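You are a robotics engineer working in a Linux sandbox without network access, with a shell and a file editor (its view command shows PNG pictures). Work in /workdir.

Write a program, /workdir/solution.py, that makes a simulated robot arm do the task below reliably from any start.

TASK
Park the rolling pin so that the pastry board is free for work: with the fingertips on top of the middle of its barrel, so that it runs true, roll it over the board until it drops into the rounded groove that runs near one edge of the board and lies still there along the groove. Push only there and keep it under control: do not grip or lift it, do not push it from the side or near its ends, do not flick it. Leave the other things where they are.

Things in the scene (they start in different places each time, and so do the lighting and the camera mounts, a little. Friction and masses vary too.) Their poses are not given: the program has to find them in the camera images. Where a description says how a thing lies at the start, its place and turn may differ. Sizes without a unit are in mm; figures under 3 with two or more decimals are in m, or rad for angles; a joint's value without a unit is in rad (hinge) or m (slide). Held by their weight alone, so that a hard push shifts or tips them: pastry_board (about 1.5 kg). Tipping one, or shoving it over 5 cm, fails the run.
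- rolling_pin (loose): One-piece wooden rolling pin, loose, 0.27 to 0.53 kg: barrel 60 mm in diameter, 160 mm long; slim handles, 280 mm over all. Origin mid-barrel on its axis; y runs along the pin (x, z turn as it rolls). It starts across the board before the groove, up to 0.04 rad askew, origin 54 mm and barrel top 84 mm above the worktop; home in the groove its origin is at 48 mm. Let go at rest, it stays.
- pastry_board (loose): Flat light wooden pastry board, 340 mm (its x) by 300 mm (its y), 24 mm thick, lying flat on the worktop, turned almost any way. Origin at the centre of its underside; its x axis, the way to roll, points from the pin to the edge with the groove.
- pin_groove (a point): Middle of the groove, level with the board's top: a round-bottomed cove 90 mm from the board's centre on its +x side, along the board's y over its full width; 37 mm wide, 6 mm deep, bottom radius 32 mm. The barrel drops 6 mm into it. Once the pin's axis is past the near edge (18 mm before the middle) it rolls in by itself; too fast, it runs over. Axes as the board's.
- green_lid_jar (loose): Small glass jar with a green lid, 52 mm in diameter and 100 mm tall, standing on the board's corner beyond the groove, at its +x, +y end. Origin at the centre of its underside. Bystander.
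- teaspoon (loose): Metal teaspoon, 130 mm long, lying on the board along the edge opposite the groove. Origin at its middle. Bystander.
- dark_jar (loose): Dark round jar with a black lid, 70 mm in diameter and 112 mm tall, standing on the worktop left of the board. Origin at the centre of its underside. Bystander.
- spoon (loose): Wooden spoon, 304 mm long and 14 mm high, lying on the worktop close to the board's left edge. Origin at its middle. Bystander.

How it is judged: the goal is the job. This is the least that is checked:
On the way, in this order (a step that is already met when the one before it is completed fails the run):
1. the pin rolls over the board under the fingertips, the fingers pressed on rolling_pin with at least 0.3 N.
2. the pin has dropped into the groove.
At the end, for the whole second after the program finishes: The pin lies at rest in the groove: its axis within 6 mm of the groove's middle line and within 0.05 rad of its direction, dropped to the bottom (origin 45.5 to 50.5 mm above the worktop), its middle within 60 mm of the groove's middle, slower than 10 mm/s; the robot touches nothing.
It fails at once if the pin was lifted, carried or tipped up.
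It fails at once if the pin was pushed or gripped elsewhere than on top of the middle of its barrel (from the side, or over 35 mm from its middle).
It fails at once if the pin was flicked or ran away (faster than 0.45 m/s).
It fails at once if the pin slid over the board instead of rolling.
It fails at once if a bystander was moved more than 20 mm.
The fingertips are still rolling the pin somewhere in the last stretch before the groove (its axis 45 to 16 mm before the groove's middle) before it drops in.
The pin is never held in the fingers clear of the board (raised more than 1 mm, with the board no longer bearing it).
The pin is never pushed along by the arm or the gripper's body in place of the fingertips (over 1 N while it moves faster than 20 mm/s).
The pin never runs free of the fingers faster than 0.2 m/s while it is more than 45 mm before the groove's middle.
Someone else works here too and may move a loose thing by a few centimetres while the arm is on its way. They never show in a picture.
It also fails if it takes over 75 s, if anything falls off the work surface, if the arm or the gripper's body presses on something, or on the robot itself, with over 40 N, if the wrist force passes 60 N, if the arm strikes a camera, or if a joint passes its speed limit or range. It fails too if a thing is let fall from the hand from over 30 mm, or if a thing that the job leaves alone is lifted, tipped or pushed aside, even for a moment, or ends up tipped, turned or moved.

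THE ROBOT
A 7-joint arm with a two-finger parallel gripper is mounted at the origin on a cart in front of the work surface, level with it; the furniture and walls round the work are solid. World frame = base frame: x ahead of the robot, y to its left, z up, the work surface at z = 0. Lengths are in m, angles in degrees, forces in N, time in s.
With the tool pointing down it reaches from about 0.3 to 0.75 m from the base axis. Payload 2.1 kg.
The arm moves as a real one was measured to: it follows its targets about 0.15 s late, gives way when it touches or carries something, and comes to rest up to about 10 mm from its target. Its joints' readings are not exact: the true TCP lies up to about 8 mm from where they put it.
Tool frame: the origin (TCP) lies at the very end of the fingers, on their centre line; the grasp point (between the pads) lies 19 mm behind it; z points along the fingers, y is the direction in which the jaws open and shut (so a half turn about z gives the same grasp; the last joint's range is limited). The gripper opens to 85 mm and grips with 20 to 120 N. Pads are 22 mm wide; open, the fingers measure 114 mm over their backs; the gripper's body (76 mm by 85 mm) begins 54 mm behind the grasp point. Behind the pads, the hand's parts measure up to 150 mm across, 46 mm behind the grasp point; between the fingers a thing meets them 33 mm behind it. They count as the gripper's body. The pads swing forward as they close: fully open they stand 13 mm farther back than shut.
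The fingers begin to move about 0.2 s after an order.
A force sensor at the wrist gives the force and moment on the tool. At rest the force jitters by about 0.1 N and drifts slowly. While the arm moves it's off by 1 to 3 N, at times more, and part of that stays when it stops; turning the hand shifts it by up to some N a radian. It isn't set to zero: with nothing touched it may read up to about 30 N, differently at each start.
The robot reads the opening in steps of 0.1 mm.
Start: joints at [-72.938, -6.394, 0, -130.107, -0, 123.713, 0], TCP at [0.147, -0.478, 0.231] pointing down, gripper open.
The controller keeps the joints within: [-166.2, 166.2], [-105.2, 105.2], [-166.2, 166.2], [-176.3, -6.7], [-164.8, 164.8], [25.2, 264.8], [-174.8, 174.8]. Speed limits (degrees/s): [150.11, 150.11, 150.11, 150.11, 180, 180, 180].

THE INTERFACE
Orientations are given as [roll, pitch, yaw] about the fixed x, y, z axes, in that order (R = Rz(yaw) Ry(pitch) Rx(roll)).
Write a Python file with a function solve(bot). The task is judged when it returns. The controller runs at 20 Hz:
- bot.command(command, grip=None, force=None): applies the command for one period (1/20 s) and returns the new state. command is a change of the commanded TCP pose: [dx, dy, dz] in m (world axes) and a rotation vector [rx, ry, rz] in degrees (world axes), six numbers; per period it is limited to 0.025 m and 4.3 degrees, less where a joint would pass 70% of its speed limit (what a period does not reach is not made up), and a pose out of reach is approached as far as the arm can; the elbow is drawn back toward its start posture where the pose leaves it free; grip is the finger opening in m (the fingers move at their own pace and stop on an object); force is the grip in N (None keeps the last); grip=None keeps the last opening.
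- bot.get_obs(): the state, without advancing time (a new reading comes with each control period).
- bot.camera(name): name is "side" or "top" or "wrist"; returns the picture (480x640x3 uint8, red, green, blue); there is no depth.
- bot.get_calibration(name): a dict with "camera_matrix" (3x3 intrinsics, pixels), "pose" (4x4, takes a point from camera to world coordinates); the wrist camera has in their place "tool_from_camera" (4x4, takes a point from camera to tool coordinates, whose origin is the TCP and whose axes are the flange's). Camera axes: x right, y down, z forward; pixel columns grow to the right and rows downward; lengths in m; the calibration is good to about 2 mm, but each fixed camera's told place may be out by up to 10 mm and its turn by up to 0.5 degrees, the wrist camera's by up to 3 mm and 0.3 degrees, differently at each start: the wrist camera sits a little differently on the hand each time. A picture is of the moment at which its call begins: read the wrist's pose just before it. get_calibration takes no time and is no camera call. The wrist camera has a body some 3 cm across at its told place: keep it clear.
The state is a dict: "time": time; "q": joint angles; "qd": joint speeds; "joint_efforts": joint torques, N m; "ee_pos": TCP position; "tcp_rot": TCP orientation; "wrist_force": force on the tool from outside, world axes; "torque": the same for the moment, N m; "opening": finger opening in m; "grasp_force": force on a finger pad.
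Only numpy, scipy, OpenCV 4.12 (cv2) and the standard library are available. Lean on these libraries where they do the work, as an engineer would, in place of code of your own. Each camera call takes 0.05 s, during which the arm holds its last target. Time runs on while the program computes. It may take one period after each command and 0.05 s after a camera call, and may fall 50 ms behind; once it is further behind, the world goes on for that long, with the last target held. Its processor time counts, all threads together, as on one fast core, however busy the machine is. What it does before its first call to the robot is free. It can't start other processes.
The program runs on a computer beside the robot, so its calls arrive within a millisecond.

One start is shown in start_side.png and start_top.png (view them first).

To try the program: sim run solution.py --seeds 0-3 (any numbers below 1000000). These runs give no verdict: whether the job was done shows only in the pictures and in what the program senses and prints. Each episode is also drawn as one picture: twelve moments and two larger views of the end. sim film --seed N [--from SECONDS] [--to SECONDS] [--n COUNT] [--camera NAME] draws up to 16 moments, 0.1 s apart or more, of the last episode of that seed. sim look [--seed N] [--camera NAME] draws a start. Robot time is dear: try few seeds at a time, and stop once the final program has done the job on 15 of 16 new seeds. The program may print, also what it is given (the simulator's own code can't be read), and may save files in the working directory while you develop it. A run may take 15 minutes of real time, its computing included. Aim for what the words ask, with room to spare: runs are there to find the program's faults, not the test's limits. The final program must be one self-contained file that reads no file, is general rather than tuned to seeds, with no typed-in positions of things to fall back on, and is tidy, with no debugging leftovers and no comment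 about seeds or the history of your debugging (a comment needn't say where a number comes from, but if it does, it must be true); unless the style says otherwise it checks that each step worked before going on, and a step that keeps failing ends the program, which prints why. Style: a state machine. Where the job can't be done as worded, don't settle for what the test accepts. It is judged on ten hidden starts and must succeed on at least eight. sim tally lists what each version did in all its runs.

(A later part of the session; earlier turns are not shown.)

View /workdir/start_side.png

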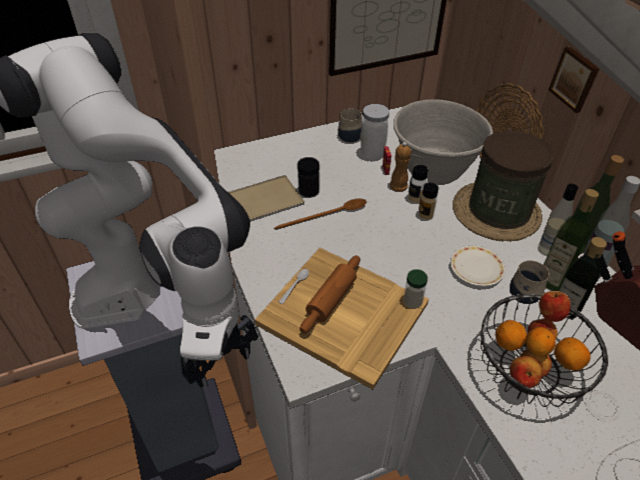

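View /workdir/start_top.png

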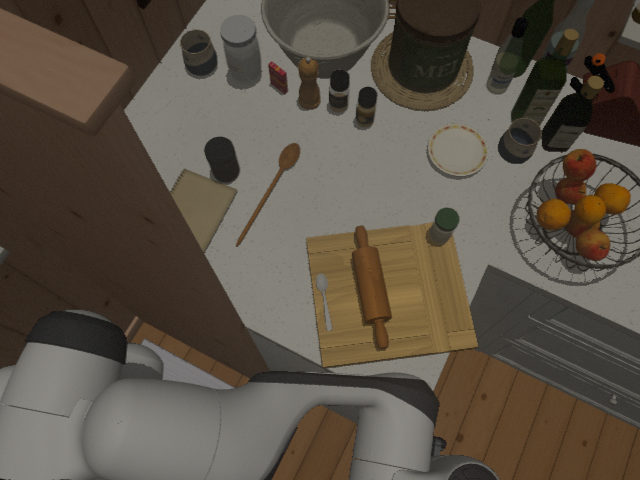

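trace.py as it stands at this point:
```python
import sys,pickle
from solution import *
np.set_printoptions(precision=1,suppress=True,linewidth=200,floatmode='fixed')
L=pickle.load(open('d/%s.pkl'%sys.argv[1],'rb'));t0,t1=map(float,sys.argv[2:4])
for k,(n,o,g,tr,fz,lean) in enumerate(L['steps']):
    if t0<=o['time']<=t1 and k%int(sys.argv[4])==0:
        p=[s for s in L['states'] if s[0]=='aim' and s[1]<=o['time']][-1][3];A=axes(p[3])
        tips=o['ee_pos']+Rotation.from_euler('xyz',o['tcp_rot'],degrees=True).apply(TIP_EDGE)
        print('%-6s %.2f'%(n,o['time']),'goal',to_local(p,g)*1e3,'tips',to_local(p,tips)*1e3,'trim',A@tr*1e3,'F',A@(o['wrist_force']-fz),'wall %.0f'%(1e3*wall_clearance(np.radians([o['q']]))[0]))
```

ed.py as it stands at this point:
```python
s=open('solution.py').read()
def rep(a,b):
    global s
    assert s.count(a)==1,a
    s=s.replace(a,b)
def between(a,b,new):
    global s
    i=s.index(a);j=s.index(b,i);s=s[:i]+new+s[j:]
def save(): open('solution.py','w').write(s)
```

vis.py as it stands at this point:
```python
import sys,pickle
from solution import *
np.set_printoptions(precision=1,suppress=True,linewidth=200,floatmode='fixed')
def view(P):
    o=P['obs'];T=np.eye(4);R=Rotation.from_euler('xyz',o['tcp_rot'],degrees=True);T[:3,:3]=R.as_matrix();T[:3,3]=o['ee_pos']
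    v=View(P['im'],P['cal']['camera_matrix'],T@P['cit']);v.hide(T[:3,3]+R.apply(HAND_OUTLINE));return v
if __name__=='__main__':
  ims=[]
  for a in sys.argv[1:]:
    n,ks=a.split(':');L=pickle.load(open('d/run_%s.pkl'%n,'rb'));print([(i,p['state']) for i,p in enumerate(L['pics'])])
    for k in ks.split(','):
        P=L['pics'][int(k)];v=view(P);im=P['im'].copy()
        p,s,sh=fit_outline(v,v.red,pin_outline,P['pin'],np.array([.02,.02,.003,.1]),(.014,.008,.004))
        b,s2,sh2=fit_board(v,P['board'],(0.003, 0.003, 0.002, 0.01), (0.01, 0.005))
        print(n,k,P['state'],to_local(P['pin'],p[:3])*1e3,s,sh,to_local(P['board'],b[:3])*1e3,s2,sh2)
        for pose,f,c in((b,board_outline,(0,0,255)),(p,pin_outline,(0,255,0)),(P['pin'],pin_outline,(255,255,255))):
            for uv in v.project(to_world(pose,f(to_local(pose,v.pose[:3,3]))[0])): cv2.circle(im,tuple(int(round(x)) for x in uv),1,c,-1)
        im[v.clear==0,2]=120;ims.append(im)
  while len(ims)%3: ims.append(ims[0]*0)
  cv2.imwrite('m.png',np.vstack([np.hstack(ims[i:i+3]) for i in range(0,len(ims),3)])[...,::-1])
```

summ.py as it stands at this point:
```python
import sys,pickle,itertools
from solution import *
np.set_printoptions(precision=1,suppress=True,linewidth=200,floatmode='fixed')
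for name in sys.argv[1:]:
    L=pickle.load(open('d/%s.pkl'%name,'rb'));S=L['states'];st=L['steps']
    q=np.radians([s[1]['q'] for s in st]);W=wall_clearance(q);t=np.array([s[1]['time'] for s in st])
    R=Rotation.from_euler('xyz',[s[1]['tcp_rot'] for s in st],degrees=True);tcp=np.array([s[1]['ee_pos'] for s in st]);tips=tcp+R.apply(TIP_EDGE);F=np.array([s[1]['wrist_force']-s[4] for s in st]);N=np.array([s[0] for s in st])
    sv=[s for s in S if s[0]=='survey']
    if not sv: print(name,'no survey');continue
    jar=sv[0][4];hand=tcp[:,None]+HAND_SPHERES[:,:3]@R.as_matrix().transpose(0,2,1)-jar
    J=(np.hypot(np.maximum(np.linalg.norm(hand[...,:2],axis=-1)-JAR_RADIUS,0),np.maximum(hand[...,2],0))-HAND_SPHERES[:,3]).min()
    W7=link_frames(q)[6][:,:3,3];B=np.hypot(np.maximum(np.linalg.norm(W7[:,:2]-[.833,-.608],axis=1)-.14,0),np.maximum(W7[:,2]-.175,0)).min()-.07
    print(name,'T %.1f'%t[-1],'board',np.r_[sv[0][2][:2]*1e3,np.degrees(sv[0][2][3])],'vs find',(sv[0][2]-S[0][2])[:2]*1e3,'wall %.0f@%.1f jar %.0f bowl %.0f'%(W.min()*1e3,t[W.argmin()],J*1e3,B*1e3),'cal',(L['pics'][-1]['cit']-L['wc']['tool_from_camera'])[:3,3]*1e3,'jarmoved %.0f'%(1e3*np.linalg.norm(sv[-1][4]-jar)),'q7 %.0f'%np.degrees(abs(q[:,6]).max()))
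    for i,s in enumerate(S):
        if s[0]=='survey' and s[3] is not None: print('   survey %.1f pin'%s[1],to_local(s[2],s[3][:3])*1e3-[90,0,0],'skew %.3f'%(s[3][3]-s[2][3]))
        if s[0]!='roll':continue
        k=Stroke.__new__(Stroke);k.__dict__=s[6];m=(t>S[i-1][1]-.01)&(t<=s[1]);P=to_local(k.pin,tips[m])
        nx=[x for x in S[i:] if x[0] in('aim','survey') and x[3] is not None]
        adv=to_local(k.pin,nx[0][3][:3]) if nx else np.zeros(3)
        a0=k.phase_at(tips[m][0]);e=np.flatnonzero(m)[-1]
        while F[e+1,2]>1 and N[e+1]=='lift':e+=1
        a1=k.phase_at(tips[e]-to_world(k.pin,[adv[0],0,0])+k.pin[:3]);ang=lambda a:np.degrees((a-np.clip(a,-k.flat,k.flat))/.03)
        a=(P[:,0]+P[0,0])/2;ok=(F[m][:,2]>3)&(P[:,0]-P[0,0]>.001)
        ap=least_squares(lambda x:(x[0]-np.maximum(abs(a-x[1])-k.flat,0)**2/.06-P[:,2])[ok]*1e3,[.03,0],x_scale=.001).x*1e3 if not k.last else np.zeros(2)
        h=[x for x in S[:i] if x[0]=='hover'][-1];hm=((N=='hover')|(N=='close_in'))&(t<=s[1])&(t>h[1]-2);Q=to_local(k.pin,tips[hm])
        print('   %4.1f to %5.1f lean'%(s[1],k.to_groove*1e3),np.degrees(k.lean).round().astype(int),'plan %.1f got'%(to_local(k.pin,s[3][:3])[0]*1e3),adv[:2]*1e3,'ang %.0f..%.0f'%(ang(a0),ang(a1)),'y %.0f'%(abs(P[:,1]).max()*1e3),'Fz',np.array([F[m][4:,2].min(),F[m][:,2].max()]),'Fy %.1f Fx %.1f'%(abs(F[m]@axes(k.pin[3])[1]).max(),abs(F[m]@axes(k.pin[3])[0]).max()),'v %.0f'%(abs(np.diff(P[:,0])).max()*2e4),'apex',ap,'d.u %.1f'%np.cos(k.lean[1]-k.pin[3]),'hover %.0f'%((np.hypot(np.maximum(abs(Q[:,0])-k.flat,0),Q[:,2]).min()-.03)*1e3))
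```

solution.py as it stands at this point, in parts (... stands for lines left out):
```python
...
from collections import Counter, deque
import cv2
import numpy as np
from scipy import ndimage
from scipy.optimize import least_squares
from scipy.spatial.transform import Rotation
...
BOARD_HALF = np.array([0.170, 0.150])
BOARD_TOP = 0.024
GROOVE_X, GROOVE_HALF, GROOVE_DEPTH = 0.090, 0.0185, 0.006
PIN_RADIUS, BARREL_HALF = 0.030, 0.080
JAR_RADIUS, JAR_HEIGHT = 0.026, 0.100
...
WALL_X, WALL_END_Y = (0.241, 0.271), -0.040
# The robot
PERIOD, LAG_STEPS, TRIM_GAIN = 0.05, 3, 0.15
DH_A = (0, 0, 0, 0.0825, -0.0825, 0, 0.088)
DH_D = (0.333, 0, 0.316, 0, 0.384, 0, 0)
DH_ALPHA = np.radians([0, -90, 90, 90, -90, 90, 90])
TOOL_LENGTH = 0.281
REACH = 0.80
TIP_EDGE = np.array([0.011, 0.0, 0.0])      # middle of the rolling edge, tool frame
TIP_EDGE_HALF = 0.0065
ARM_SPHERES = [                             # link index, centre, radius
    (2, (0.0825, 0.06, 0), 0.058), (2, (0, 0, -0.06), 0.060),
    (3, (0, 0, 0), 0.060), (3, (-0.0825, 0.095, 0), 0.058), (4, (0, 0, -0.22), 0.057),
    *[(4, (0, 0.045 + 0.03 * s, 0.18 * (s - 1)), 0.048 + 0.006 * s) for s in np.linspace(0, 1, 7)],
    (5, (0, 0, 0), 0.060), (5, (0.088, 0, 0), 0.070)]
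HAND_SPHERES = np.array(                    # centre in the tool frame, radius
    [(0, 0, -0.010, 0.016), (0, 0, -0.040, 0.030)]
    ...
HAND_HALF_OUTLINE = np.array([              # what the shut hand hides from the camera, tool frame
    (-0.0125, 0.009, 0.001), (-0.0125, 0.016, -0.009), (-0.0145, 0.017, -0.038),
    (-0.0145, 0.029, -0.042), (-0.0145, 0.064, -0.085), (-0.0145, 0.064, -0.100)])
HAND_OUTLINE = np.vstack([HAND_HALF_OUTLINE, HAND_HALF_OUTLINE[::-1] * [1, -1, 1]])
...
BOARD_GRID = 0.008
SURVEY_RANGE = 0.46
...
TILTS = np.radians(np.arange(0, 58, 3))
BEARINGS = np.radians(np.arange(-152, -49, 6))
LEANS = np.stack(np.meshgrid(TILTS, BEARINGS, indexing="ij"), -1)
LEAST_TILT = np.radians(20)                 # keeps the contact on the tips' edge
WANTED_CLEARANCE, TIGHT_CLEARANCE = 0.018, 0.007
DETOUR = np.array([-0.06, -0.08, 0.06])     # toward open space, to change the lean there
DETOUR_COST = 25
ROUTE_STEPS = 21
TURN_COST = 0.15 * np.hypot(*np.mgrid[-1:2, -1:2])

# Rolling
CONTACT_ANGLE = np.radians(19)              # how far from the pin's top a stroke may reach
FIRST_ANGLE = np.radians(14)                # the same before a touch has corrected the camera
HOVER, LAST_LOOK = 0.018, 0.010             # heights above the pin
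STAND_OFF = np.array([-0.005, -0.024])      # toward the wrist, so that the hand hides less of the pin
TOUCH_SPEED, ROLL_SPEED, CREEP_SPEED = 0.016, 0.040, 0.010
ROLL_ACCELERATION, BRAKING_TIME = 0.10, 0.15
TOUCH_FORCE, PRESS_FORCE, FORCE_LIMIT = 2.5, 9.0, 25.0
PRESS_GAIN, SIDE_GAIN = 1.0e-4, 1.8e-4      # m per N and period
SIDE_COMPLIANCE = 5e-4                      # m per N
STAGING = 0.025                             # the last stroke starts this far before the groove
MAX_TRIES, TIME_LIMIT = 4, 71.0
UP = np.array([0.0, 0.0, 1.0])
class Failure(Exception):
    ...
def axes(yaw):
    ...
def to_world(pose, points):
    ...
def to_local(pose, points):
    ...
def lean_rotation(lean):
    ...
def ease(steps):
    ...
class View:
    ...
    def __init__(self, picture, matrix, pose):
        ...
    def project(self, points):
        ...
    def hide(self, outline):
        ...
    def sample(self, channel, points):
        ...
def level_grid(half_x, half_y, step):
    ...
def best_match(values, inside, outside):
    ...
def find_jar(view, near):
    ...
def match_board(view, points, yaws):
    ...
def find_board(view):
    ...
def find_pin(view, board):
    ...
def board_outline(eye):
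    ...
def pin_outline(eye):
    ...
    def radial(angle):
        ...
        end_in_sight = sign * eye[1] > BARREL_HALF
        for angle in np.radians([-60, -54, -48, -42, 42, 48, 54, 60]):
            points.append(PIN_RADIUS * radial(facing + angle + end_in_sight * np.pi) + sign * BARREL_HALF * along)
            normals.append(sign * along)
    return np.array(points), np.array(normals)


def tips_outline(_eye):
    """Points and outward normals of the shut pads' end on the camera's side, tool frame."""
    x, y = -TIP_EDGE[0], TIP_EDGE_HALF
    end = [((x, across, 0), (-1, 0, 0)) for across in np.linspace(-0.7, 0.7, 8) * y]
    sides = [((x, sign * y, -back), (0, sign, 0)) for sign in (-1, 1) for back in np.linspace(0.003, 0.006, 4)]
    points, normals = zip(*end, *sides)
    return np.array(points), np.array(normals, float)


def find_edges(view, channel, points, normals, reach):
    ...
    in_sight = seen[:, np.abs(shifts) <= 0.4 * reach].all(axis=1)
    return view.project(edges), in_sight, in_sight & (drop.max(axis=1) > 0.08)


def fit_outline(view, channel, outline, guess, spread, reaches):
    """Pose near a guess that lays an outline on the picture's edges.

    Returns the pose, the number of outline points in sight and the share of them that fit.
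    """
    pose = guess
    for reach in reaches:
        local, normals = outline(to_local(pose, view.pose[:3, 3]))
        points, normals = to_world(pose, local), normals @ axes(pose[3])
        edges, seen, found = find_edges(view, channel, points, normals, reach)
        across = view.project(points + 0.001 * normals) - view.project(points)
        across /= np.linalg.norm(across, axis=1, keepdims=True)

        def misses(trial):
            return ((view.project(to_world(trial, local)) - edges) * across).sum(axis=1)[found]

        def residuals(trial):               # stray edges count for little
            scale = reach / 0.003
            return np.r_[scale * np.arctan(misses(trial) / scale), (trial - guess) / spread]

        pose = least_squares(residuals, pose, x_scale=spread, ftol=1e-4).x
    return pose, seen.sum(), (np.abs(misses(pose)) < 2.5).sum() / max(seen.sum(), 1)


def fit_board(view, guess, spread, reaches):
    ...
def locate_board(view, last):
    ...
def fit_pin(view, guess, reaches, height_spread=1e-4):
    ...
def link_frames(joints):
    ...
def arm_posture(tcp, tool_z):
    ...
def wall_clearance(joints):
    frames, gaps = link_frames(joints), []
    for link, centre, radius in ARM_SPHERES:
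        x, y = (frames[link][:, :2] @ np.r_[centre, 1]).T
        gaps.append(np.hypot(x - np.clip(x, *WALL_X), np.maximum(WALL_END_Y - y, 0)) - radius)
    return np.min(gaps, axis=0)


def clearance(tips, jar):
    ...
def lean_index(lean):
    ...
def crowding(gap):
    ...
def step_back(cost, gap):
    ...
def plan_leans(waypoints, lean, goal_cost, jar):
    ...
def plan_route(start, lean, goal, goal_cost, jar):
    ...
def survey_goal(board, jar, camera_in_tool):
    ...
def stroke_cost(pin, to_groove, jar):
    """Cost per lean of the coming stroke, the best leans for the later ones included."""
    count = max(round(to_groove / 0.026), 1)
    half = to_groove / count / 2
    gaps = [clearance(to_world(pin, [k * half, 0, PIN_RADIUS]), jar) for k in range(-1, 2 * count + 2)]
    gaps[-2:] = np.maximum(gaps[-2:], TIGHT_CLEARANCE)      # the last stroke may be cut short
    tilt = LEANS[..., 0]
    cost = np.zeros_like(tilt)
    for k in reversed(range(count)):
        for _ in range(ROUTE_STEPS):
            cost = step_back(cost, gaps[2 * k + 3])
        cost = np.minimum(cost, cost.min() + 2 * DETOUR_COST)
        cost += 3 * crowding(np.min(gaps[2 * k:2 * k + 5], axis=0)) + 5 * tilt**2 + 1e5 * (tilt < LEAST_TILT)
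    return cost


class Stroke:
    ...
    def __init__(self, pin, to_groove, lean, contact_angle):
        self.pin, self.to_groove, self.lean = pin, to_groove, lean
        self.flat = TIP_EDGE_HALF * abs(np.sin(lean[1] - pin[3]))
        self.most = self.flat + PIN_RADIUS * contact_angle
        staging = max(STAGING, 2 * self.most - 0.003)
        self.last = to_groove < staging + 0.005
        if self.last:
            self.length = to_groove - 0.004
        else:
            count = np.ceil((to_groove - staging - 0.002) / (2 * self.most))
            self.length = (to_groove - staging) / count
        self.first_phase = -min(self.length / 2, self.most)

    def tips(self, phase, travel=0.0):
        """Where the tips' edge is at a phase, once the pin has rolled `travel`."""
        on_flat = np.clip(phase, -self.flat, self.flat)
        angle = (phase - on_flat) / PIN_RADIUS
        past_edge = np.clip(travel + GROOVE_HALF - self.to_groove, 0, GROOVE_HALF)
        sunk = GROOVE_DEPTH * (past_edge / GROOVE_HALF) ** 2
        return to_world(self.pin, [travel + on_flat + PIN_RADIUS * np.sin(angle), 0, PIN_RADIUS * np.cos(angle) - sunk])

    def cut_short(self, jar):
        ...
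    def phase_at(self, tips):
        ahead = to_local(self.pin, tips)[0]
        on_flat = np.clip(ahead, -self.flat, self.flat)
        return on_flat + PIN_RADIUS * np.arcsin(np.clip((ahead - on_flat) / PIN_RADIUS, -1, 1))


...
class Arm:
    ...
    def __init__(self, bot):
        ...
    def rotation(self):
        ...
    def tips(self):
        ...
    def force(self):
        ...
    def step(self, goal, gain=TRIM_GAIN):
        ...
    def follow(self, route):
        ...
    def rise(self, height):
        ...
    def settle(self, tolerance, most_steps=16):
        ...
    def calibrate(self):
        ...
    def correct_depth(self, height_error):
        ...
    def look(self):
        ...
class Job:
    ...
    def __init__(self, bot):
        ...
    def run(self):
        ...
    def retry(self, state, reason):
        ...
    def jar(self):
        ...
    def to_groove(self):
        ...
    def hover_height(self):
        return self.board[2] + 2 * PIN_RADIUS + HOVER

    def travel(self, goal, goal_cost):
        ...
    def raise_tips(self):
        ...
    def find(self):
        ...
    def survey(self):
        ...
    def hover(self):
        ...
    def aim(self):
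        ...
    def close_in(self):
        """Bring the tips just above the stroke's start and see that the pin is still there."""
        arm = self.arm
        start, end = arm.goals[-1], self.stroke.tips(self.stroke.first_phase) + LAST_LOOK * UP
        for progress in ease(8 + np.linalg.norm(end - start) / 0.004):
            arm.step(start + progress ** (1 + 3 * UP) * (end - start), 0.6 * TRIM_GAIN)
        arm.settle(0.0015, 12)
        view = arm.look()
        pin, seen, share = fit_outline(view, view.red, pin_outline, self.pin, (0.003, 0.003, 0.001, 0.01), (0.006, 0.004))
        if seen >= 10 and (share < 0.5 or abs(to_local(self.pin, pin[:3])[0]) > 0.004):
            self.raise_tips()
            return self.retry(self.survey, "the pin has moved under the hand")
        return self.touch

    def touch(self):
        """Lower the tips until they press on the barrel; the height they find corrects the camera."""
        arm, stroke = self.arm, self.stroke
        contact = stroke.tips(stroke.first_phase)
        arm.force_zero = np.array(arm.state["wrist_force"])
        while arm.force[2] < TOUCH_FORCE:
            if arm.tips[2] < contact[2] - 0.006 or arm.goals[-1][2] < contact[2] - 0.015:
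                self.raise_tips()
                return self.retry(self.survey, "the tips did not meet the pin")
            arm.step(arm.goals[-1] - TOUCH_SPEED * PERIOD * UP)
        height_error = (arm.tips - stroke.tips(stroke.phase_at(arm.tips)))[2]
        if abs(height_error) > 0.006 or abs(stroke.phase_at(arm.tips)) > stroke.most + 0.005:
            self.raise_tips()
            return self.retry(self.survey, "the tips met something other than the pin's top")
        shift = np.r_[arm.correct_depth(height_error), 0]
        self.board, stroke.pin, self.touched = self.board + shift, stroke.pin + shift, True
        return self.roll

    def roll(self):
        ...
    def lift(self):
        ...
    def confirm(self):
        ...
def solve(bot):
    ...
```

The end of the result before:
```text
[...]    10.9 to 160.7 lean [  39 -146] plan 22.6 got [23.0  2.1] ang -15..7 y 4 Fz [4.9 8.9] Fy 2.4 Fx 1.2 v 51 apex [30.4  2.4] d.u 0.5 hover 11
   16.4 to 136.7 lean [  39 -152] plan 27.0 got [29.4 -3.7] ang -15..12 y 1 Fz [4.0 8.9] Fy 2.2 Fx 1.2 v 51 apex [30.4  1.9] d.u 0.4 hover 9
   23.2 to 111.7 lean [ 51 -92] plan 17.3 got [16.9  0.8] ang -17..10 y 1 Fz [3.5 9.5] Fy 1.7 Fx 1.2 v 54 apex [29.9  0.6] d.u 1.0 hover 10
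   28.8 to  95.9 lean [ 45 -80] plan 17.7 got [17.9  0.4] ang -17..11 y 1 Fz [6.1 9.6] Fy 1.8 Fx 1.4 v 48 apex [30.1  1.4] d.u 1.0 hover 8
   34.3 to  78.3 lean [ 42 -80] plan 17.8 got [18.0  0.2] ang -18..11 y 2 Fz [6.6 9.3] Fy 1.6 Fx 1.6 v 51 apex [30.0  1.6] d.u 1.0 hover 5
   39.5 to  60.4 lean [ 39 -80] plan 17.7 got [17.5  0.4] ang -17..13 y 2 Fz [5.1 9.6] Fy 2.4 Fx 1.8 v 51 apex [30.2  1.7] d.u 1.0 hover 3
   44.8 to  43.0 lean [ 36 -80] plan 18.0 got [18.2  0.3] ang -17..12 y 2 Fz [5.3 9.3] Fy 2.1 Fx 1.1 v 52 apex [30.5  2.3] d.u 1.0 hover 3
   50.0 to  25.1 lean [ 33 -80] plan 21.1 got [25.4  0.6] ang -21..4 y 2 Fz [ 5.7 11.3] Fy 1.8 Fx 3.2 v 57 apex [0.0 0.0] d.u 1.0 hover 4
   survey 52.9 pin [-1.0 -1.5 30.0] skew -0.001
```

```bash
cd /workdir; python trace.py run_00132192 39.3 45.3 2; python - <<'E'
import pickle
from solution import *
o=[]
for f in ('d/p1_480248.pkl','d/p2.pkl'):
  D=pickle.load(open(f,'rb'))
  for k,y,z in((0,.0427,-.013),(1,.015,-.002)) if 'p1' in f else ((2,.0427,-.013),):
    im=D['w'][k][1];v=View(im,D['wc']['camera_matrix'],D['wc']['tool_from_camera'])
    uv=v.project(np.array([[x,-y-t,z] for x in(-.011,.011) for t in(0,.0065)]));c=uv.mean(0).astype(int)-[60,50]
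    z=cv2.resize((255*(im[c[1]:c[1]+130,c[0]:c[0]+120]/255)**.5).astype(np.uint8),None,fx=5,fy=5,interpolation=cv2.INTER_CUBIC)
    for p in uv:cv2.circle(z,tuple(((p-c+.5)*5).astype(int).tolist()),3,(255,0,0),-1)
    o.append(z)
cv2.imwrite('m.png',np.hstack(o)[...,::-1])
E
```

View /workdir/m.png

```text
roll   39.35 goal [23.1 -4.5 22.4] tips [16.6 -1.8 30.1] trim [ 1.4  2.8 -3.2] F [ 0.1 -1.3  8.8] wall 51
roll   39.45 goal [25.4 -5.1 22.2] tips [20.0 -1.8 30.1] trim [ 1.4  2.8 -3.2] F [ 0.5 -1.4  8.8] wall 53
roll   39.55 goal [27.0 -5.4 21.9] tips [23.0 -1.8 29.9] trim [ 1.4  2.8 -3.2] F [ 0.3 -1.3  8.9] wall 54
lift   39.65 goal [23.0 -1.8 24.0] tips [25.0 -1.8 29.7] trim [ 2.2 -0.3 -3.2] F [ 0.7 -1.6  9.3] wall 55
lift   39.75 goal [23.0 -1.8 29.4] tips [25.0 -1.9 29.8] trim [ 2.2 -0.3 -3.2] F [ 0.5 -0.9  7.7] wall 56
lift   39.85 goal [23.0 -1.8 36.6] tips [25.1 -1.8 30.1] trim [ 2.2 -0.3 -3.2] F [ 0.1 -1.5  3.0] wall 56
lift   39.95 goal [23.0 -1.8 43.1] tips [25.5 -1.4 30.6] trim [ 2.2 -0.3 -3.2] F [-0.2 -0.8 -0.7] wall 56
lift   40.05 goal [23.0 -1.8 47.0] tips [26.0 -0.0 33.1] trim [ 2.2 -0.3 -3.2] F [-0.3 -0.7 -0.5] wall 56
lift   40.15 goal [23.0 -1.8 47.5] tips [26.7  1.4 37.2] trim [ 1.7 -0.7 -1.6] F [ 0.3 -0.5 -0.1] wall 55
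lift   40.25 goal [23.0 -1.8 47.5] tips [27.1  1.9 40.1] trim [ 0.5 -1.7  1.2] F [-0.2 -0.5 -0.2] wall 55
lift   40.35 goal [23.0 -1.8 47.5] tips [26.7  1.5 42.3] trim [-0.7 -2.8  3.2] F [-0.0 -0.5 -0.6] wall 55
hover  40.52 goal [23.1 -1.9 47.5] tips [26.2  1.2 45.9] trim [-1.4 -3.5  4.0] F [-0.0 -0.6 -0.2] wall 54
hover  40.62 goal [23.6 -2.0 47.5] tips [26.1  1.1 46.9] trim [-2.0 -4.1  4.3] F [ 0.1 -0.6 -0.4] wall 54
hover  40.73 goal [25.2 -2.4 47.5] tips [24.8  0.1 48.0] trim [-2.6 -4.6  4.4] F [ 0.3 -0.2 -0.5] wall 53
hover  40.83 goal [33.2 -4.2 47.5] tips [23.0 -2.2 49.8] trim [-2.7 -4.9  4.2] F [-0.6 -0.3 -0.3] wall 51
hover  40.92 goal [39.2 -5.7 47.5] tips [24.9 -4.4 51.8] trim [-1.8 -5.0  3.7] F [-1.0  0.1 -0.3] wall 50
hover  41.02 goal [41.4 -6.2 47.5] tips [30.2 -7.6 52.3] trim [-0.1 -4.9  2.7] F [-0.7 -0.4  0.2] wall 50
hover  41.12 goal [41.4 -6.2 47.5] tips [ 35.3 -11.4  51.5] trim [ 2.5 -4.0  1.4] F [-0.1 -0.9 -0.1] wall 52
hover  41.23 goal [41.4 -6.2 47.5] tips [ 38.2 -13.2  51.4] trim [ 4.0 -2.3  0.2] F [ 0.2 -0.4 -0.2] wall 53
hover  41.33 goal [41.4 -6.2 47.5] tips [ 39.4 -12.8  51.9] trim [ 4.9 -0.2 -1.0] F [-0.4 -0.3 -0.1] wall 53
close_in 41.48 goal [23.6 -6.5 47.6] tips [ 23.7 -11.4  51.3] trim [ 5.3  1.4 -2.0] F [ 0.3 -0.6 -0.0] wall 54
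close_in 41.58 goal [21.2 -6.0 47.6] tips [ 24.2 -10.1  49.7] trim [ 5.3  2.2 -2.6] F [-0.2 -0.3  0.1] wall 54
close_in 41.67 goal [16.6 -5.1 47.6] tips [23.4 -9.1 48.3] trim [ 5.2  2.8 -2.9] F [ 0.3 -1.0 -0.7] wall 54
close_in 41.77 goal [10.7 -3.9 47.4] tips [20.7 -7.5 47.7] trim [ 4.7  3.3 -3.0] F [ 0.5 -0.7 -0.6] wall 53
close_in 41.88 goal [ 4.3 -2.6 46.5] tips [16.4 -4.5 47.7] trim [ 3.9  3.7 -3.0] F [ 0.9 -0.7 -0.0] wall 51
close_in 41.98 goal [-1.6 -1.5 44.4] tips [10.6 -1.1 46.1] trim [ 2.8  3.7 -3.1] F [-0.0  0.1  0.2] wall 49
close_in 42.08 goal [-6.1 -0.6 41.5] tips [ 4.1  1.4 42.5] trim [ 1.7  3.4 -3.0] F [-0.2 -0.3  0.2] wall 47
close_in 42.17 goal [-8.6 -0.1 39.2] tips [-1.8  3.0 37.8] trim [ 0.7  2.8 -2.5] F [-0.3  0.1 -0.9] wall 46
close_in 42.27 goal [-8.9  0.0 38.9] tips [-5.9  3.2 33.9] trim [-0.2  2.0 -1.5] F [-0.5 -0.8 -0.7] wall 45
close_in 42.38 goal [-8.9  0.0 38.9] tips [-7.6  2.5 32.8] trim [-0.9  1.0  0.2] F [-0.3 -0.8 -0.6] wall 44
close_in 42.48 goal [-8.9  0.0 38.9] tips [-8.3  1.8 34.6] trim [-1.2  0.3  1.9] F [ 0.2 -0.6 -0.6] wall 43
close_in 42.58 goal [-8.9  0.0 38.9] tips [-8.6  1.3 37.6] trim [-1.4 -0.2  3.0] F [-0.1 -0.7 -0.2] wall 42
touch  42.73 goal [-8.9  0.0 38.1] tips [-9.3  0.5 40.7] trim [-1.4 -0.5  3.2] F [0.5 0.4 0.2] wall 41
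touch  42.83 goal [-8.9  0.0 36.5] tips [-9.8 -0.1 40.6] trim [-1.3 -0.6  2.6] F [0.5 0.6 0.1] wall 40
touch  42.92 goal [-8.9  0.0 34.9] tips [-10.3  -0.5  39.0] trim [-1.0 -0.6  1.9] F [0.0 0.6 0.1] wall 40
touch  43.02 goal [-8.9  0.0 33.3] tips [-10.7  -1.1  37.1] trim [-0.5 -0.4  1.1] F [ 0.3  0.3 -0.3] wall 41
touch  43.12 goal [-8.9  0.0 31.7] tips [-10.7  -1.6  35.4] trim [ 0.0 -0.0  0.5] F [ 0.2  0.5 -0.1] wall 41
touch  43.23 goal [-8.9  0.0 30.1] tips [-10.4  -1.9  34.0] trim [ 0.5  0.5 -0.1] F [0.4 0.6 0.1] wall 41
touch  43.33 goal [-8.9  0.0 28.5] tips [-10.1  -2.2  32.9] trim [ 1.0  1.1 -0.9] F [ 0.3  0.3 -0.0] wall 41
touch  43.42 goal [-8.9  0.0 26.9] tips [-9.9 -2.3 31.7] trim [ 1.3  1.8 -1.7] F [0.4 0.1 0.2] wall 41
touch  43.52 goal [-8.9  0.0 25.3] tips [-9.7 -2.1 29.9] trim [ 1.6  2.4 -2.7] F [0.2 0.4 0.0] wall 41
roll   43.62 goal [-8.7  0.4 24.1] tips [-9.9 -2.0 28.5] trim [ 1.7  2.8 -3.2] F [-1.1 -0.5  6.8] wall 41
roll   43.73 goal [-7.4 -0.5 23.9] tips [-9.9 -2.0 28.5] trim [ 1.7  2.8 -3.2] F [-1.0 -0.9  7.1] wall 41
roll   43.83 goal [-5.2 -0.9 23.7] tips [-9.9 -2.0 28.5] trim [ 1.7  2.8 -3.2] F [-0.8 -0.9  7.0] wall 41
roll   43.92 goal [-1.9 -0.9 23.5] tips [-9.5 -2.1 28.6] trim [ 1.7  2.8 -3.2] F [-1.0 -0.1  6.6] wall 41
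roll   44.02 goal [ 2.1 -0.3 23.2] tips [-7.5 -2.2 29.0] trim [ 1.7  2.8 -3.2] F [-0.9  0.9  5.3] wall 42
roll   44.12 goal [ 6.1 -0.7 22.9] tips [-3.5 -1.9 29.4] trim [ 1.7  2.8 -3.2] F [-1.1 -1.4  8.1] wall 43
roll   44.23 goal [10.1 -2.2 23.0] tips [ 1.6 -1.9 29.9] trim [ 1.7  2.8 -3.2] F [-0.4 -1.8  8.6] wall 44
roll   44.33 goal [14.1 -2.3 23.0] tips [ 6.6 -1.9 30.3] trim [ 1.7  2.8 -3.2] F [-0.4 -1.0  8.9] wall 46
roll   44.42 goal [18.1 -2.4 22.9] tips [10.9 -1.9 30.5] trim [ 1.7  2.8 -3.2] F [-0.1 -0.8  9.1] wall 48
roll   44.52 goal [21.6 -2.9 22.8] tips [14.6 -1.8 30.6] trim [ 1.7  2.8 -3.2] F [ 0.1 -1.5  8.7] wall 49
roll   44.62 goal [24.4 -3.7 22.6] tips [18.3 -1.8 30.5] trim [ 1.7  2.8 -3.2] F [ 0.2 -1.0  9.1] wall 51
roll   44.73 goal [26.4 -4.0 22.4] tips [21.7 -1.8 30.4] trim [ 1.7  2.8 -3.2] F [ 1.1 -1.4  9.2] wall 53
lift   44.83 goal [23.1 -1.8 22.8] tips [24.3 -1.8 30.2] trim [ 2.3  0.1 -3.2] F [ 1.1 -1.1  9.1] wall 54
lift   44.92 goal [23.1 -1.8 26.7] tips [25.4 -1.9 30.1] trim [ 2.3  0.1 -3.2] F [ 1.6 -1.0  9.4] wall 55
lift   45.02 goal [23.1 -1.8 33.2] tips [25.3 -1.8 30.3] trim [ 2.3  0.1 -3.2] F [ 0.6 -0.8  6.1] wall 55
lift   45.12 goal [23.1 -1.8 40.2] tips [25.5 -1.7 30.8] trim [ 2.3  0.1 -3.2] F [ 0.3 -0.6  0.8] wall 55
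lift   45.23 goal [23.1 -1.8 45.6] tips [26.0 -0.6 31.9] trim [ 2.3  0.1 -3.2] F [ 0.5  0.3 -0.6] wall 55
```

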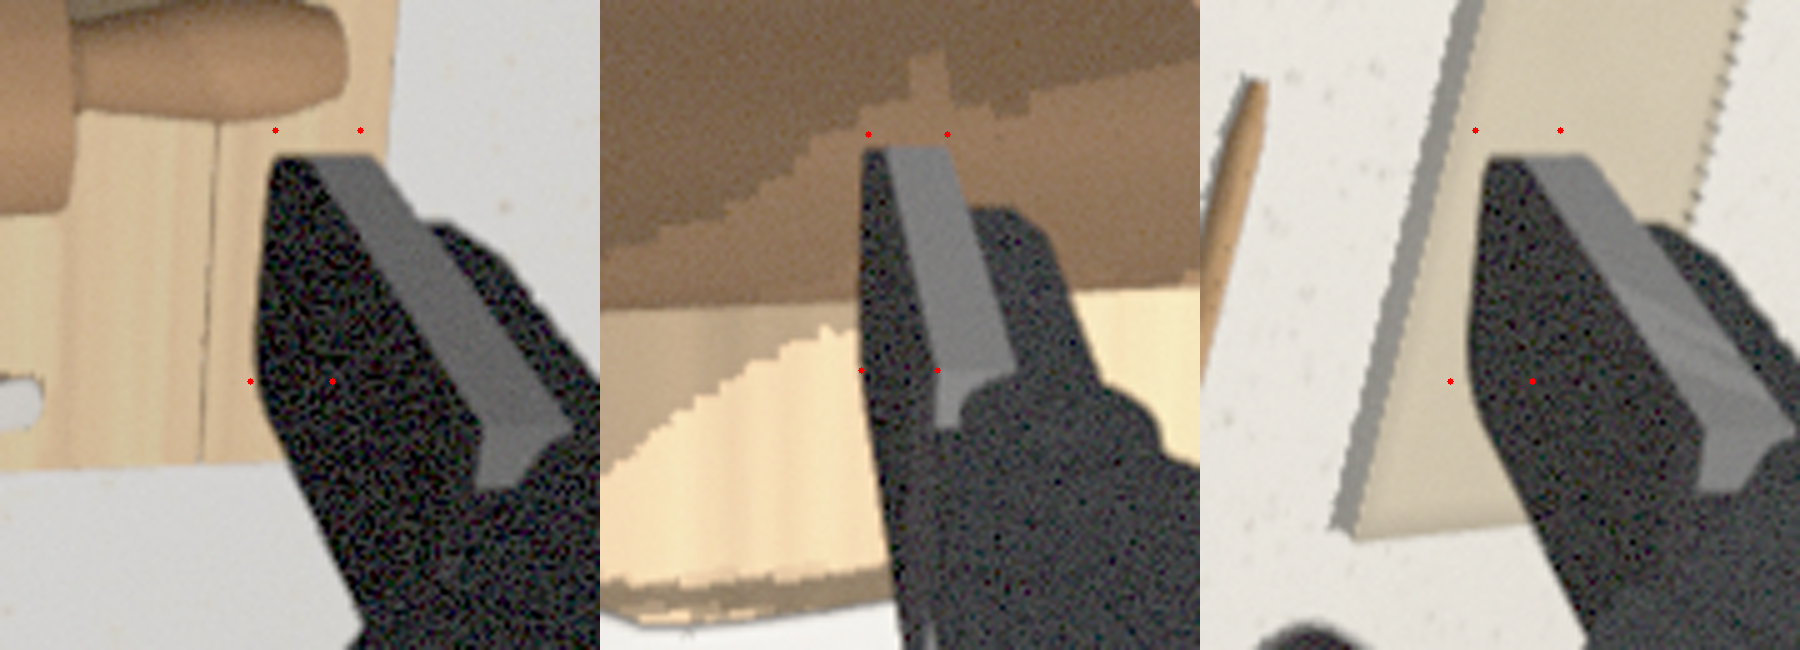

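```bash
cd /workdir; python - <<'E'
from ed import *
between("TIP_EDGE = ","ARM_SPHERES",'''TIP_EDGE = np.array([0.007, 0.0, -0.004])   # axis of the tips' rounded lower edge, tool frame
TIP_RADIUS, TIP_EDGE_HALF = 0.004, 0.0065
''')
rep("# Rolling\n","# Rolling\nCONTACT_RADIUS = PIN_RADIUS + TIP_RADIUS    # from the pin's axis to the axis of the tips' edge\n")
between("    x, y = -TIP_EDGE[0], TIP_EDGE_HALF","    points, normals = zip",'''    corner = TIP_EDGE * [-1, 1, 1]
    normal = np.cross(corner - eye, [0, 1, 0])
    x, _, z = corner + TIP_RADIUS * normal / np.linalg.norm(normal)
    end = [((x, y, z), (-1, 0, 0)) for y in np.linspace(-0.7, 0.7, 8) * TIP_EDGE_HALF]
    sides = [((x, sign * TIP_EDGE_HALF, z - back), (0, sign, 0))
             for sign in (-1, 1) for back in np.linspace(0.002, 0.005, 4)]
''')
rep("def tips_outline(_eye)","def tips_outline(eye)")
rep("PIN_RADIUS * contact_angle","CONTACT_RADIUS * contact_angle")
rep("(phase - on_flat) / PIN_RADIUS","(phase - on_flat) / CONTACT_RADIUS")
rep("        return to_world(self.pin, [travel + on_flat + PIN_RADIUS * np.sin(angle), 0, PIN_RADIUS * np.cos(angle) - sunk])","        ahead, above = on_flat + CONTACT_RADIUS * np.sin(angle), CONTACT_RADIUS * np.cos(angle)\n        return to_world(self.pin, [travel + ahead, 0, above - sunk])")
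rep("on_flat + PIN_RADIUS * np.arcsin(np.clip((ahead - on_flat) / PIN_RADIUS, -1, 1))","on_flat + CONTACT_RADIUS * np.arcsin(np.clip((ahead - on_flat) / CONTACT_RADIUS, -1, 1))")
rep("[k * half, 0, PIN_RADIUS]","[k * half, 0, CONTACT_RADIUS]")
rep("2 * PIN_RADIUS + HOVER","PIN_RADIUS + CONTACT_RADIUS + HOVER")
rep("np.radians(19) ","np.radians(18) ")
rep("np.radians(14) ","np.radians(13) ")
rep("HOVER, LAST_LOOK = 0.018, 0.010             # heights above the pin","HOVER = 0.016                               # height of the tips above the pin between strokes")
between("        start, end = arm.goals[-1], self.stroke","        arm.settle(0.0015, 12)",'''        start, end = arm.goals[-1], np.r_[self.stroke.tips(self.stroke.first_phase)[:2], self.hover_height()]
        for progress in ease(6 + np.linalg.norm(end - start) / 0.004):
            arm.step(start + progress * (end - start), 0.6 * TRIM_GAIN)
''')
rep("arm.settle(0.0015, 12)","arm.settle(0.0025, 10)")
rep("Bring the tips just above the","Bring the tips over the")
rep("            arm.step(arm.goals[-1] - TOUCH_SPEED * PERIOD * UP)","            speed = max(TOUCH_SPEED, 3 * (arm.goals[-1][2] - contact[2] - 0.003))\n            arm.step(arm.goals[-1] - speed * PERIOD * UP)")
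rep('''    return pose, seen.sum(), (np.abs(misses(pose)) < 2.5).sum() / max(seen.sum(), 1)''','''    fits = found.copy()
    fits[found] = np.abs(misses(pose)) < 2.5
    faces_y = np.abs(local_normals[:, 1]) > 0.5
    shares = [fits[group].mean() for group in (seen & faces_y, seen & ~faces_y) if group.sum() >= 4]
    return pose, seen.sum(), min(shares, default=0)''')
rep("        local, normals = outline(","        local, local_normals = outline(")
rep("to_world(pose, local), normals @ axes","to_world(pose, local), local_normals @ axes")
rep("Returns the pose, the number of outline points in sight and the share of them that fit.","Returns the pose, the number of outline points in sight and the share of them\n    that fit, taken among those facing along x or along y, whichever is worse.")
save()
t=open('summ.py').read().replace("/.03)","/.034)").replace("/.06-","/.068-").replace(".min()-.03)",".min()-.034)");open('summ.py','w').write(t)
E
cat > t4.py <<'E'
import glob,pickle,sys
from vis import *
import solution
rng=np.random.default_rng(0)
print(tips_outline(np.array([-.075,0,-.142]))[0][0])
for f in sorted(glob.glob('d/run_00*.pkl')):
    L=pickle.load(open(f,'rb'));S=L['states'];o={'aim':[],'close_in':[],'survey':[]};bad=0;n=0;worst=[]
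    for P in L['pics']:
        if P['state'] not in o or P['name']!='wrist':continue
        nx=[s for s in S if s[1]>P['obs']['time']]
        if not nx: continue
        _,_,b,p,*_=nx[0];v=view(P)
        a=fit_outline(v,v.red,pin_outline,p,(.02,.02,.002,.1),(.012,.008,.004));c=fit_board(v,b,(.004,.004,.003,.01),(.014,.008,.005))
        o[P['state']].append('%d:%.2f/%d:%.2f'%(a[1],a[2],c[1],c[2]))
        if P['state']=='aim':
            for i in range(8):
                th=i*np.pi/4;g=np.r_[to_world(p,rng.uniform(.015,.04)*np.array([np.cos(th),np.sin(th),0])),p[3]];r=fit_pin(v,g,(.012,.008,.004),.002);n+=1
                if r is not None and np.linalg.norm((r-g)[:2])<.01: bad+=1;worst.append(to_local(p,r[:3])*1e3)
        if P['state']=='survey':
            for i in range(3):
                g=b+np.r_[rng.uniform(-.05,.05,2),0,rng.uniform(-.25,.25)];r=locate_board(v,g)
                if r is None or np.linalg.norm((r-b)[:2])>.003: print('board miss',r,b)
    print(f,bad,n,worst)
    for k in o:print('  ',k,*o[k])
E
python t4.py
```

```text
[-0.0 -0.0 -0.0]
d/run_00105051.pkl 0 64 []
   aim 47:1.00/76:0.76 51:1.00/77:0.74 47:1.00/68:0.71 45:1.00/63:0.67 45:1.00/59:0.62 38:1.00/71:0.92 36:1.00/66:0.88 45:1.00/53:0.90
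   close_in 42:1.00/72:0.74 40:1.00/67:0.68 32:1.00/63:0.67 32:1.00/58:0.61 33:1.00/60:0.92 31:1.00/49:0.92 36:1.00/51:0.90
   survey 73:1.00/93:0.90 76:0.98/95:0.88
d/run_00112018.pkl 0 48 []
   aim 46:1.00/64:0.68 47:1.00/66:0.69 37:1.00/59:0.62 37:1.00/55:0.64 36:1.00/50:0.55 33:1.00/47:0.71
   close_in 34:1.00/59:0.66 33:1.00/52:0.55 31:1.00/51:0.52 29:1.00/47:0.59 34:1.00/43:0.69
   survey 76:0.94/94:0.91 76:0.81/98:0.91
d/run_00112326.pkl 1 40 [array([20.1,  1.8, -5.4])]
   aim 42:1.00/69:0.79 43:1.00/70:0.75 42:1.00/71:0.80 44:1.00/75:0.78 42:0.00/78:0.79
   close_in 20:1.00/66:0.83 18:1.00/67:0.78 16:1.00/71:0.78
   survey 76:0.97/94:0.88 71:1.00/95:0.92
d/run_00129610.pkl 0 56 []
   aim 48:1.00/63:0.91 48:1.00/64:0.91 48:1.00/65:0.91 50:1.00/68:0.87 51:1.00/73:0.81 54:1.00/76:0.81 54:1.00/65:0.84
   close_in 17:1.00/57:0.93 17:1.00/60:0.90 17:1.00/64:0.91 18:1.00/61:0.94 21:1.00/60:0.84 22:1.00/54:0.87
   survey 76:1.00/93:0.85 76:1.00/96:0.92
d/run_00132192.pkl 0 72 []
   aim 39:1.00/49:0.90 40:1.00/50:0.86 39:1.00/54:0.84 42:1.00/65:0.74 43:1.00/69:0.77 42:1.00/71:0.76 45:1.00/72:0.76 46:1.00/72:0.79 46:1.00/75:0.78
   close_in 27:1.00/43:0.90 27:1.00/44:0.90 24:1.00/60:0.73 27:1.00/63:0.85 28:1.00/68:0.82 28:1.00/70:0.78 29:1.00/72:0.79 29:1.00/73:0.79
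   survey 76:1.00/99:0.90 76:1.00/99:0.92
```

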